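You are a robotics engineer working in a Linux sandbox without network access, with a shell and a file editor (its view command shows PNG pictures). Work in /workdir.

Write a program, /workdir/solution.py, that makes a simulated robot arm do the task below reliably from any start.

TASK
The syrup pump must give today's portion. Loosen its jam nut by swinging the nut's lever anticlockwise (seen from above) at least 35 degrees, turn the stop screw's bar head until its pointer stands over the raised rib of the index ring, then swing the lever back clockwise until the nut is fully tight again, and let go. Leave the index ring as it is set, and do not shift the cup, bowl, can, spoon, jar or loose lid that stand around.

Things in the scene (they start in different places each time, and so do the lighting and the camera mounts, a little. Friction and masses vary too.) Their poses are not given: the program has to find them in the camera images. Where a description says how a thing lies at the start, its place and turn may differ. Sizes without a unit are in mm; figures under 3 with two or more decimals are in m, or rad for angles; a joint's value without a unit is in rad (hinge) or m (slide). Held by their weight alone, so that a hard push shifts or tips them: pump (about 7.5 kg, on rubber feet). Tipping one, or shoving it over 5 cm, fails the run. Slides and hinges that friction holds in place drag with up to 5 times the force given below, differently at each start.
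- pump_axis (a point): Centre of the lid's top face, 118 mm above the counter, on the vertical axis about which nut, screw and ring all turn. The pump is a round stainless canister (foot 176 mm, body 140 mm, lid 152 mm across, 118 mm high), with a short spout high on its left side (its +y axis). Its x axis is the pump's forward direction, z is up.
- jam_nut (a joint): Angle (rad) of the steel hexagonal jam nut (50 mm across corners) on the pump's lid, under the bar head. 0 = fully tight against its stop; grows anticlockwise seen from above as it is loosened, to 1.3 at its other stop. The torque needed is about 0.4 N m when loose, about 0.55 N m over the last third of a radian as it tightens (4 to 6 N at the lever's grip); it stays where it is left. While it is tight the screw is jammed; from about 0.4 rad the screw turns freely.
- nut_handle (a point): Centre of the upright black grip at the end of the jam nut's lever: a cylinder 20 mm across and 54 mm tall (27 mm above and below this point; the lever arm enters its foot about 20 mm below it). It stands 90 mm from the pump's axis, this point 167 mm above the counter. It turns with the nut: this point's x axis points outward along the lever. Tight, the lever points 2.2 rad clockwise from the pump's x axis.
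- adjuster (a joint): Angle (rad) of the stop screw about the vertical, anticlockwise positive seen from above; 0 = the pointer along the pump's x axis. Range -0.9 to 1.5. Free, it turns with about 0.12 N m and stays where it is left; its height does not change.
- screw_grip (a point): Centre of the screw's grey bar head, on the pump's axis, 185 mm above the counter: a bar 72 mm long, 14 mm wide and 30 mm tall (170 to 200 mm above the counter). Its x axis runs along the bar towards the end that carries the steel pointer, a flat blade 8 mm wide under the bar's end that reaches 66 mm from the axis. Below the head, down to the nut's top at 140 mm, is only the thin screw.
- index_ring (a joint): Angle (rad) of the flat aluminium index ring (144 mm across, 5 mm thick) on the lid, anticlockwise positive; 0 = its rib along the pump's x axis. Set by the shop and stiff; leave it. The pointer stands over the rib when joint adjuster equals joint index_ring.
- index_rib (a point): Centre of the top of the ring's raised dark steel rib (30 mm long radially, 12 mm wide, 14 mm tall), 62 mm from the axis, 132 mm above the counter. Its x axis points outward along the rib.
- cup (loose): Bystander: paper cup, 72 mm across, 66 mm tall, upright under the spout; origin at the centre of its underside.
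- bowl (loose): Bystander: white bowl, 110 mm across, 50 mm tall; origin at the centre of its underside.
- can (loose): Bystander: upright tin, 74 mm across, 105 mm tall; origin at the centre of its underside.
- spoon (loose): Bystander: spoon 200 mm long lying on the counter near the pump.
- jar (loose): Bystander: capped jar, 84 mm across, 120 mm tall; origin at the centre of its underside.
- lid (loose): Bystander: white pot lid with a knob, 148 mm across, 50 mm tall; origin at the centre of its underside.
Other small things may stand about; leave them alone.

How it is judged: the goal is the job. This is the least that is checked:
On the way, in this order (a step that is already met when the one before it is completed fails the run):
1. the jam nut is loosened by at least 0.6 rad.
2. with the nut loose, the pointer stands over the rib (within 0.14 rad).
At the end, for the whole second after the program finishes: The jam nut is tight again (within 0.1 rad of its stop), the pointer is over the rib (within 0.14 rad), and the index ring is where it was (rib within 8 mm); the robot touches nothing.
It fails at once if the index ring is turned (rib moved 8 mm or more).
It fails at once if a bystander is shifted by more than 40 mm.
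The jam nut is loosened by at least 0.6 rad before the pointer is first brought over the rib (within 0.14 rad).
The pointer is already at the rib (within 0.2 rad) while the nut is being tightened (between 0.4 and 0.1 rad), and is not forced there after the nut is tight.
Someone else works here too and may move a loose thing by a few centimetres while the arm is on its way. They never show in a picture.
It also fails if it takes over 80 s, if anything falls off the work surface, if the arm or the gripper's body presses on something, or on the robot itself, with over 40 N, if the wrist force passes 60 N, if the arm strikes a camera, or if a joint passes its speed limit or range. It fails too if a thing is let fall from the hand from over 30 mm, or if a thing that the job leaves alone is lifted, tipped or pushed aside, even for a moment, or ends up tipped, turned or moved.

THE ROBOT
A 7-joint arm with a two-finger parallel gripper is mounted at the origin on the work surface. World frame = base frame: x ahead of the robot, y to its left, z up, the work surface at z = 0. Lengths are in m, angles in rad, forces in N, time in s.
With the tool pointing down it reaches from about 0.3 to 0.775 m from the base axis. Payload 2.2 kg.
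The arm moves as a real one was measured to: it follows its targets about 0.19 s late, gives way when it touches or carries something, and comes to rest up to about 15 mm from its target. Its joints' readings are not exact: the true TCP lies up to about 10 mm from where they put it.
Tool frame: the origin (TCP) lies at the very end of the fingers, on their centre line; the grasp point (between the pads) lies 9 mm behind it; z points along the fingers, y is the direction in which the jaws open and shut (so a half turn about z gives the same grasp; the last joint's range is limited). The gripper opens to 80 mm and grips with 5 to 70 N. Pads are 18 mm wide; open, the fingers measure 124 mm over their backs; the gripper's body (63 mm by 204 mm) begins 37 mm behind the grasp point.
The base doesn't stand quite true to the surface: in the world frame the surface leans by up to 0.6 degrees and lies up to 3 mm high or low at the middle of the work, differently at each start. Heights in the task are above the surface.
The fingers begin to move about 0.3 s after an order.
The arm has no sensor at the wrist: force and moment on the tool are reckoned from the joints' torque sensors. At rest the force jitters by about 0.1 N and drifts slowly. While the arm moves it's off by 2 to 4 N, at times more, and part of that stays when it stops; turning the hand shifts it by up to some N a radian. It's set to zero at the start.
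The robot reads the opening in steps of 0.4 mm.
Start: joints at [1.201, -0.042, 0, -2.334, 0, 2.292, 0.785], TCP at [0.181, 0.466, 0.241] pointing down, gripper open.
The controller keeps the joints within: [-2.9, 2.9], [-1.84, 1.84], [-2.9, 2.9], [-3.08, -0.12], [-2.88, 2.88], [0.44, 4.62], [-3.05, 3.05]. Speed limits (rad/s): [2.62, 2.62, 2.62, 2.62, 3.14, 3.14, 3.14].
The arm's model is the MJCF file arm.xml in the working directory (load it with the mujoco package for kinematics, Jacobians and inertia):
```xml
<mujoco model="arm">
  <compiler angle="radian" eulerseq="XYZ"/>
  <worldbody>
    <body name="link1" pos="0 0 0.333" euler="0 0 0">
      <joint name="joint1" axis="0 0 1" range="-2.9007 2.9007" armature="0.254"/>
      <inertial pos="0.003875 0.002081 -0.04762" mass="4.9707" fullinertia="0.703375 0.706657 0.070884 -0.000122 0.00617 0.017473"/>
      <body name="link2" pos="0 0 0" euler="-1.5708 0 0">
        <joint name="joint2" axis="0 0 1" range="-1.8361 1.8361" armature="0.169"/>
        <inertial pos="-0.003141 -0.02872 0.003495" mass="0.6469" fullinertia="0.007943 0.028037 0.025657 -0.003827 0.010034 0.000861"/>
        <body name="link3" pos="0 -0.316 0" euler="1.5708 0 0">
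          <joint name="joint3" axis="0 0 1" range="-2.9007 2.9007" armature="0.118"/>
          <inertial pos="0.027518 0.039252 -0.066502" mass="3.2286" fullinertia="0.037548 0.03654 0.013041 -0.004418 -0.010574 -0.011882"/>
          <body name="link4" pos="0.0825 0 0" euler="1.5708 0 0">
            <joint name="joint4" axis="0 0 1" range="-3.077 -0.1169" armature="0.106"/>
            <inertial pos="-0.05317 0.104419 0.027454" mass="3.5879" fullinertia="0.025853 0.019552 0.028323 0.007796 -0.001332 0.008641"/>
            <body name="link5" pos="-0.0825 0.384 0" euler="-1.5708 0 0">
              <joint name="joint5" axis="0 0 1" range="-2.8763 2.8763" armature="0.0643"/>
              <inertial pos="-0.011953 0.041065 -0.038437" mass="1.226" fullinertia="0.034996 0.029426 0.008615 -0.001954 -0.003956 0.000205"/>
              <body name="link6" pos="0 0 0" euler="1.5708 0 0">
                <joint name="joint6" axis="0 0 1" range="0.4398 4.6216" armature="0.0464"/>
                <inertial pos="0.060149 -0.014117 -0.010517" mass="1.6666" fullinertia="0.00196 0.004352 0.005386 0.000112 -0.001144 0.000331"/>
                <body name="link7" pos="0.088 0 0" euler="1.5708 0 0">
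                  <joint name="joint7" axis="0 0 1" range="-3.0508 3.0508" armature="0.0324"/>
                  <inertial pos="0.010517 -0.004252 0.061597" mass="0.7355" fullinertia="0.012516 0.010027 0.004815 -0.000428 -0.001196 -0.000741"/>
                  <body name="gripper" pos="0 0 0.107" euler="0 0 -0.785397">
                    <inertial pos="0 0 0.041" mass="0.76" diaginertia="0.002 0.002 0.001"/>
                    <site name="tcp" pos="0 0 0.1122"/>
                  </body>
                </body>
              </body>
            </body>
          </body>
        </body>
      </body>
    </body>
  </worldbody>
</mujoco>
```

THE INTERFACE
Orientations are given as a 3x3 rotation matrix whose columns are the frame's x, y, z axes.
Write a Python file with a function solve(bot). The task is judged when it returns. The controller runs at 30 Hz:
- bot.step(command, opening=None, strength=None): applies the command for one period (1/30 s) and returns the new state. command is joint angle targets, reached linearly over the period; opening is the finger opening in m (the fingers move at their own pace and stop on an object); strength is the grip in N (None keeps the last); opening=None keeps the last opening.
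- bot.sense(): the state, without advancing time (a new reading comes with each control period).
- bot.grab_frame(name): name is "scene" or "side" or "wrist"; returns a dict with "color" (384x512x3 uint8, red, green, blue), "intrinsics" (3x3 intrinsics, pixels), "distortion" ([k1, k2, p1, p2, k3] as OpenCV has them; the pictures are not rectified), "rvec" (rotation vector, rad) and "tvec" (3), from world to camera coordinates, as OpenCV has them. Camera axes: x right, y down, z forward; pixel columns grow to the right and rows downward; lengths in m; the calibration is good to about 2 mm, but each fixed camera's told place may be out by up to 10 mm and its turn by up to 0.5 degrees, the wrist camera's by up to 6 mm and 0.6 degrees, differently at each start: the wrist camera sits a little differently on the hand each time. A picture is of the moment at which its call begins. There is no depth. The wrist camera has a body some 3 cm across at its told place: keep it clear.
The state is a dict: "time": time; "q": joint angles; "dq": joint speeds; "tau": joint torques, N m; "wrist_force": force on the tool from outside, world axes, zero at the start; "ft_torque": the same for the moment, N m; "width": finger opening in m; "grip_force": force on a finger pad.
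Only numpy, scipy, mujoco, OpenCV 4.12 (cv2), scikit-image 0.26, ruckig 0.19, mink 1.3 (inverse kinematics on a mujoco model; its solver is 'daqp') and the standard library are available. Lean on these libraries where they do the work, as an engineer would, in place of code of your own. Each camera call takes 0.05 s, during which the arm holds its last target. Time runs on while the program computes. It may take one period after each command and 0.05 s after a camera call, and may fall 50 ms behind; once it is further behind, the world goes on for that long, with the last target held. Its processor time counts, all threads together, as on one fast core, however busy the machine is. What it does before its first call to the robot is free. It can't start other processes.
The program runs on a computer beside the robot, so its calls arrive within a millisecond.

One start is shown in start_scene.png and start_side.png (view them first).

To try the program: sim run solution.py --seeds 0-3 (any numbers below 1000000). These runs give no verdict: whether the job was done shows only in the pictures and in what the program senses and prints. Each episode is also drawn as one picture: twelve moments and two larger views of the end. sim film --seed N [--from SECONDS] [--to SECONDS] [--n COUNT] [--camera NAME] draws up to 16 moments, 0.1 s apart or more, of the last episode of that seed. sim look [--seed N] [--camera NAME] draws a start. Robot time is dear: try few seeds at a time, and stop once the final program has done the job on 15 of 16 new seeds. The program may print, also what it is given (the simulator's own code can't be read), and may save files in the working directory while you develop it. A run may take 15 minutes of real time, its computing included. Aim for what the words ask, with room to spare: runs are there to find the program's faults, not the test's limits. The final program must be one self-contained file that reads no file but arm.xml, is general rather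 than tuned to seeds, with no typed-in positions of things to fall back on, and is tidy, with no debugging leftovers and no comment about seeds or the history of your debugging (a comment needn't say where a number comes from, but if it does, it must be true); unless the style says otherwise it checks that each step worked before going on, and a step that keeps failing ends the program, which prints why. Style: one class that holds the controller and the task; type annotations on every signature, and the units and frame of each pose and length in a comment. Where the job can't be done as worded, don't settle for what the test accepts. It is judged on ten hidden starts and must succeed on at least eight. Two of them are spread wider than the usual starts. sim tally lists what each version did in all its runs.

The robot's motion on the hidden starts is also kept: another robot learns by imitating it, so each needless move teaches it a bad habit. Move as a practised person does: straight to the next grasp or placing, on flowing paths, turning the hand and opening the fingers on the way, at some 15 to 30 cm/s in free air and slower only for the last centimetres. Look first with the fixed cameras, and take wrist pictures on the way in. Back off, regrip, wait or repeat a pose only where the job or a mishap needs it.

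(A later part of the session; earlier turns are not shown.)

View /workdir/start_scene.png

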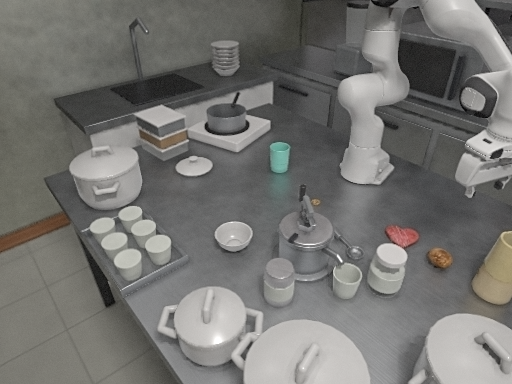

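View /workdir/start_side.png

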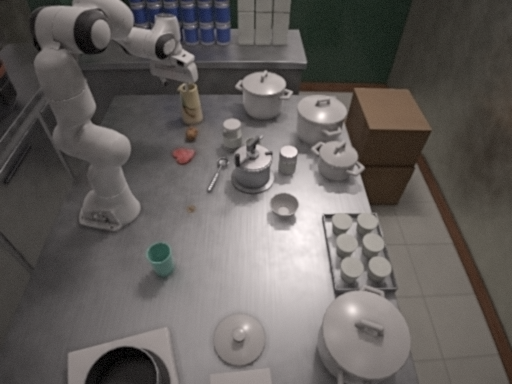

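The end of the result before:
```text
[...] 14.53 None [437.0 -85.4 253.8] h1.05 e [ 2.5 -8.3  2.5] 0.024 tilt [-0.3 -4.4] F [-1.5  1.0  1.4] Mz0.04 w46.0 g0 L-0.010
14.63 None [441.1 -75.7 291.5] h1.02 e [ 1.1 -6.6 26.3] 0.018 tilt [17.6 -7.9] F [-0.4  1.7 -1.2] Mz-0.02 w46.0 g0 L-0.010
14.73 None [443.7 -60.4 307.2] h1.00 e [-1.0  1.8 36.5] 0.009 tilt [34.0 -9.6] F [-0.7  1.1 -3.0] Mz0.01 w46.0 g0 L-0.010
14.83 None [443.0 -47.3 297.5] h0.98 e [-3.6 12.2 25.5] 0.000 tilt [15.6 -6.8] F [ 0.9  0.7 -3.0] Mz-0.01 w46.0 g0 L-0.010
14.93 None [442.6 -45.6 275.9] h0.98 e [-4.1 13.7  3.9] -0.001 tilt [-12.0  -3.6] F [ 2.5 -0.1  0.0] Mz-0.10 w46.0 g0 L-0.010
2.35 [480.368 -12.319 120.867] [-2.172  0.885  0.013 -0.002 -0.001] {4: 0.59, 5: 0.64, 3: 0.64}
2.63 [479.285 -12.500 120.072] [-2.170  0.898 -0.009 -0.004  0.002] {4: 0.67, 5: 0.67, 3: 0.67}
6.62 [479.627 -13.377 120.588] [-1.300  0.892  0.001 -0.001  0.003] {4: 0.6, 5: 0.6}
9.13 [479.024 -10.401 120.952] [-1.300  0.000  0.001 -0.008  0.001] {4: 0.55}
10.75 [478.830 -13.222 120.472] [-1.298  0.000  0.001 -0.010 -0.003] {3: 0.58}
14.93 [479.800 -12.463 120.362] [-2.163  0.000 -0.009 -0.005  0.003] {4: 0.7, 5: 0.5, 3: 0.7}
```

View /workdir/pics/a.png

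View /workdir/pics/film_25_0.png

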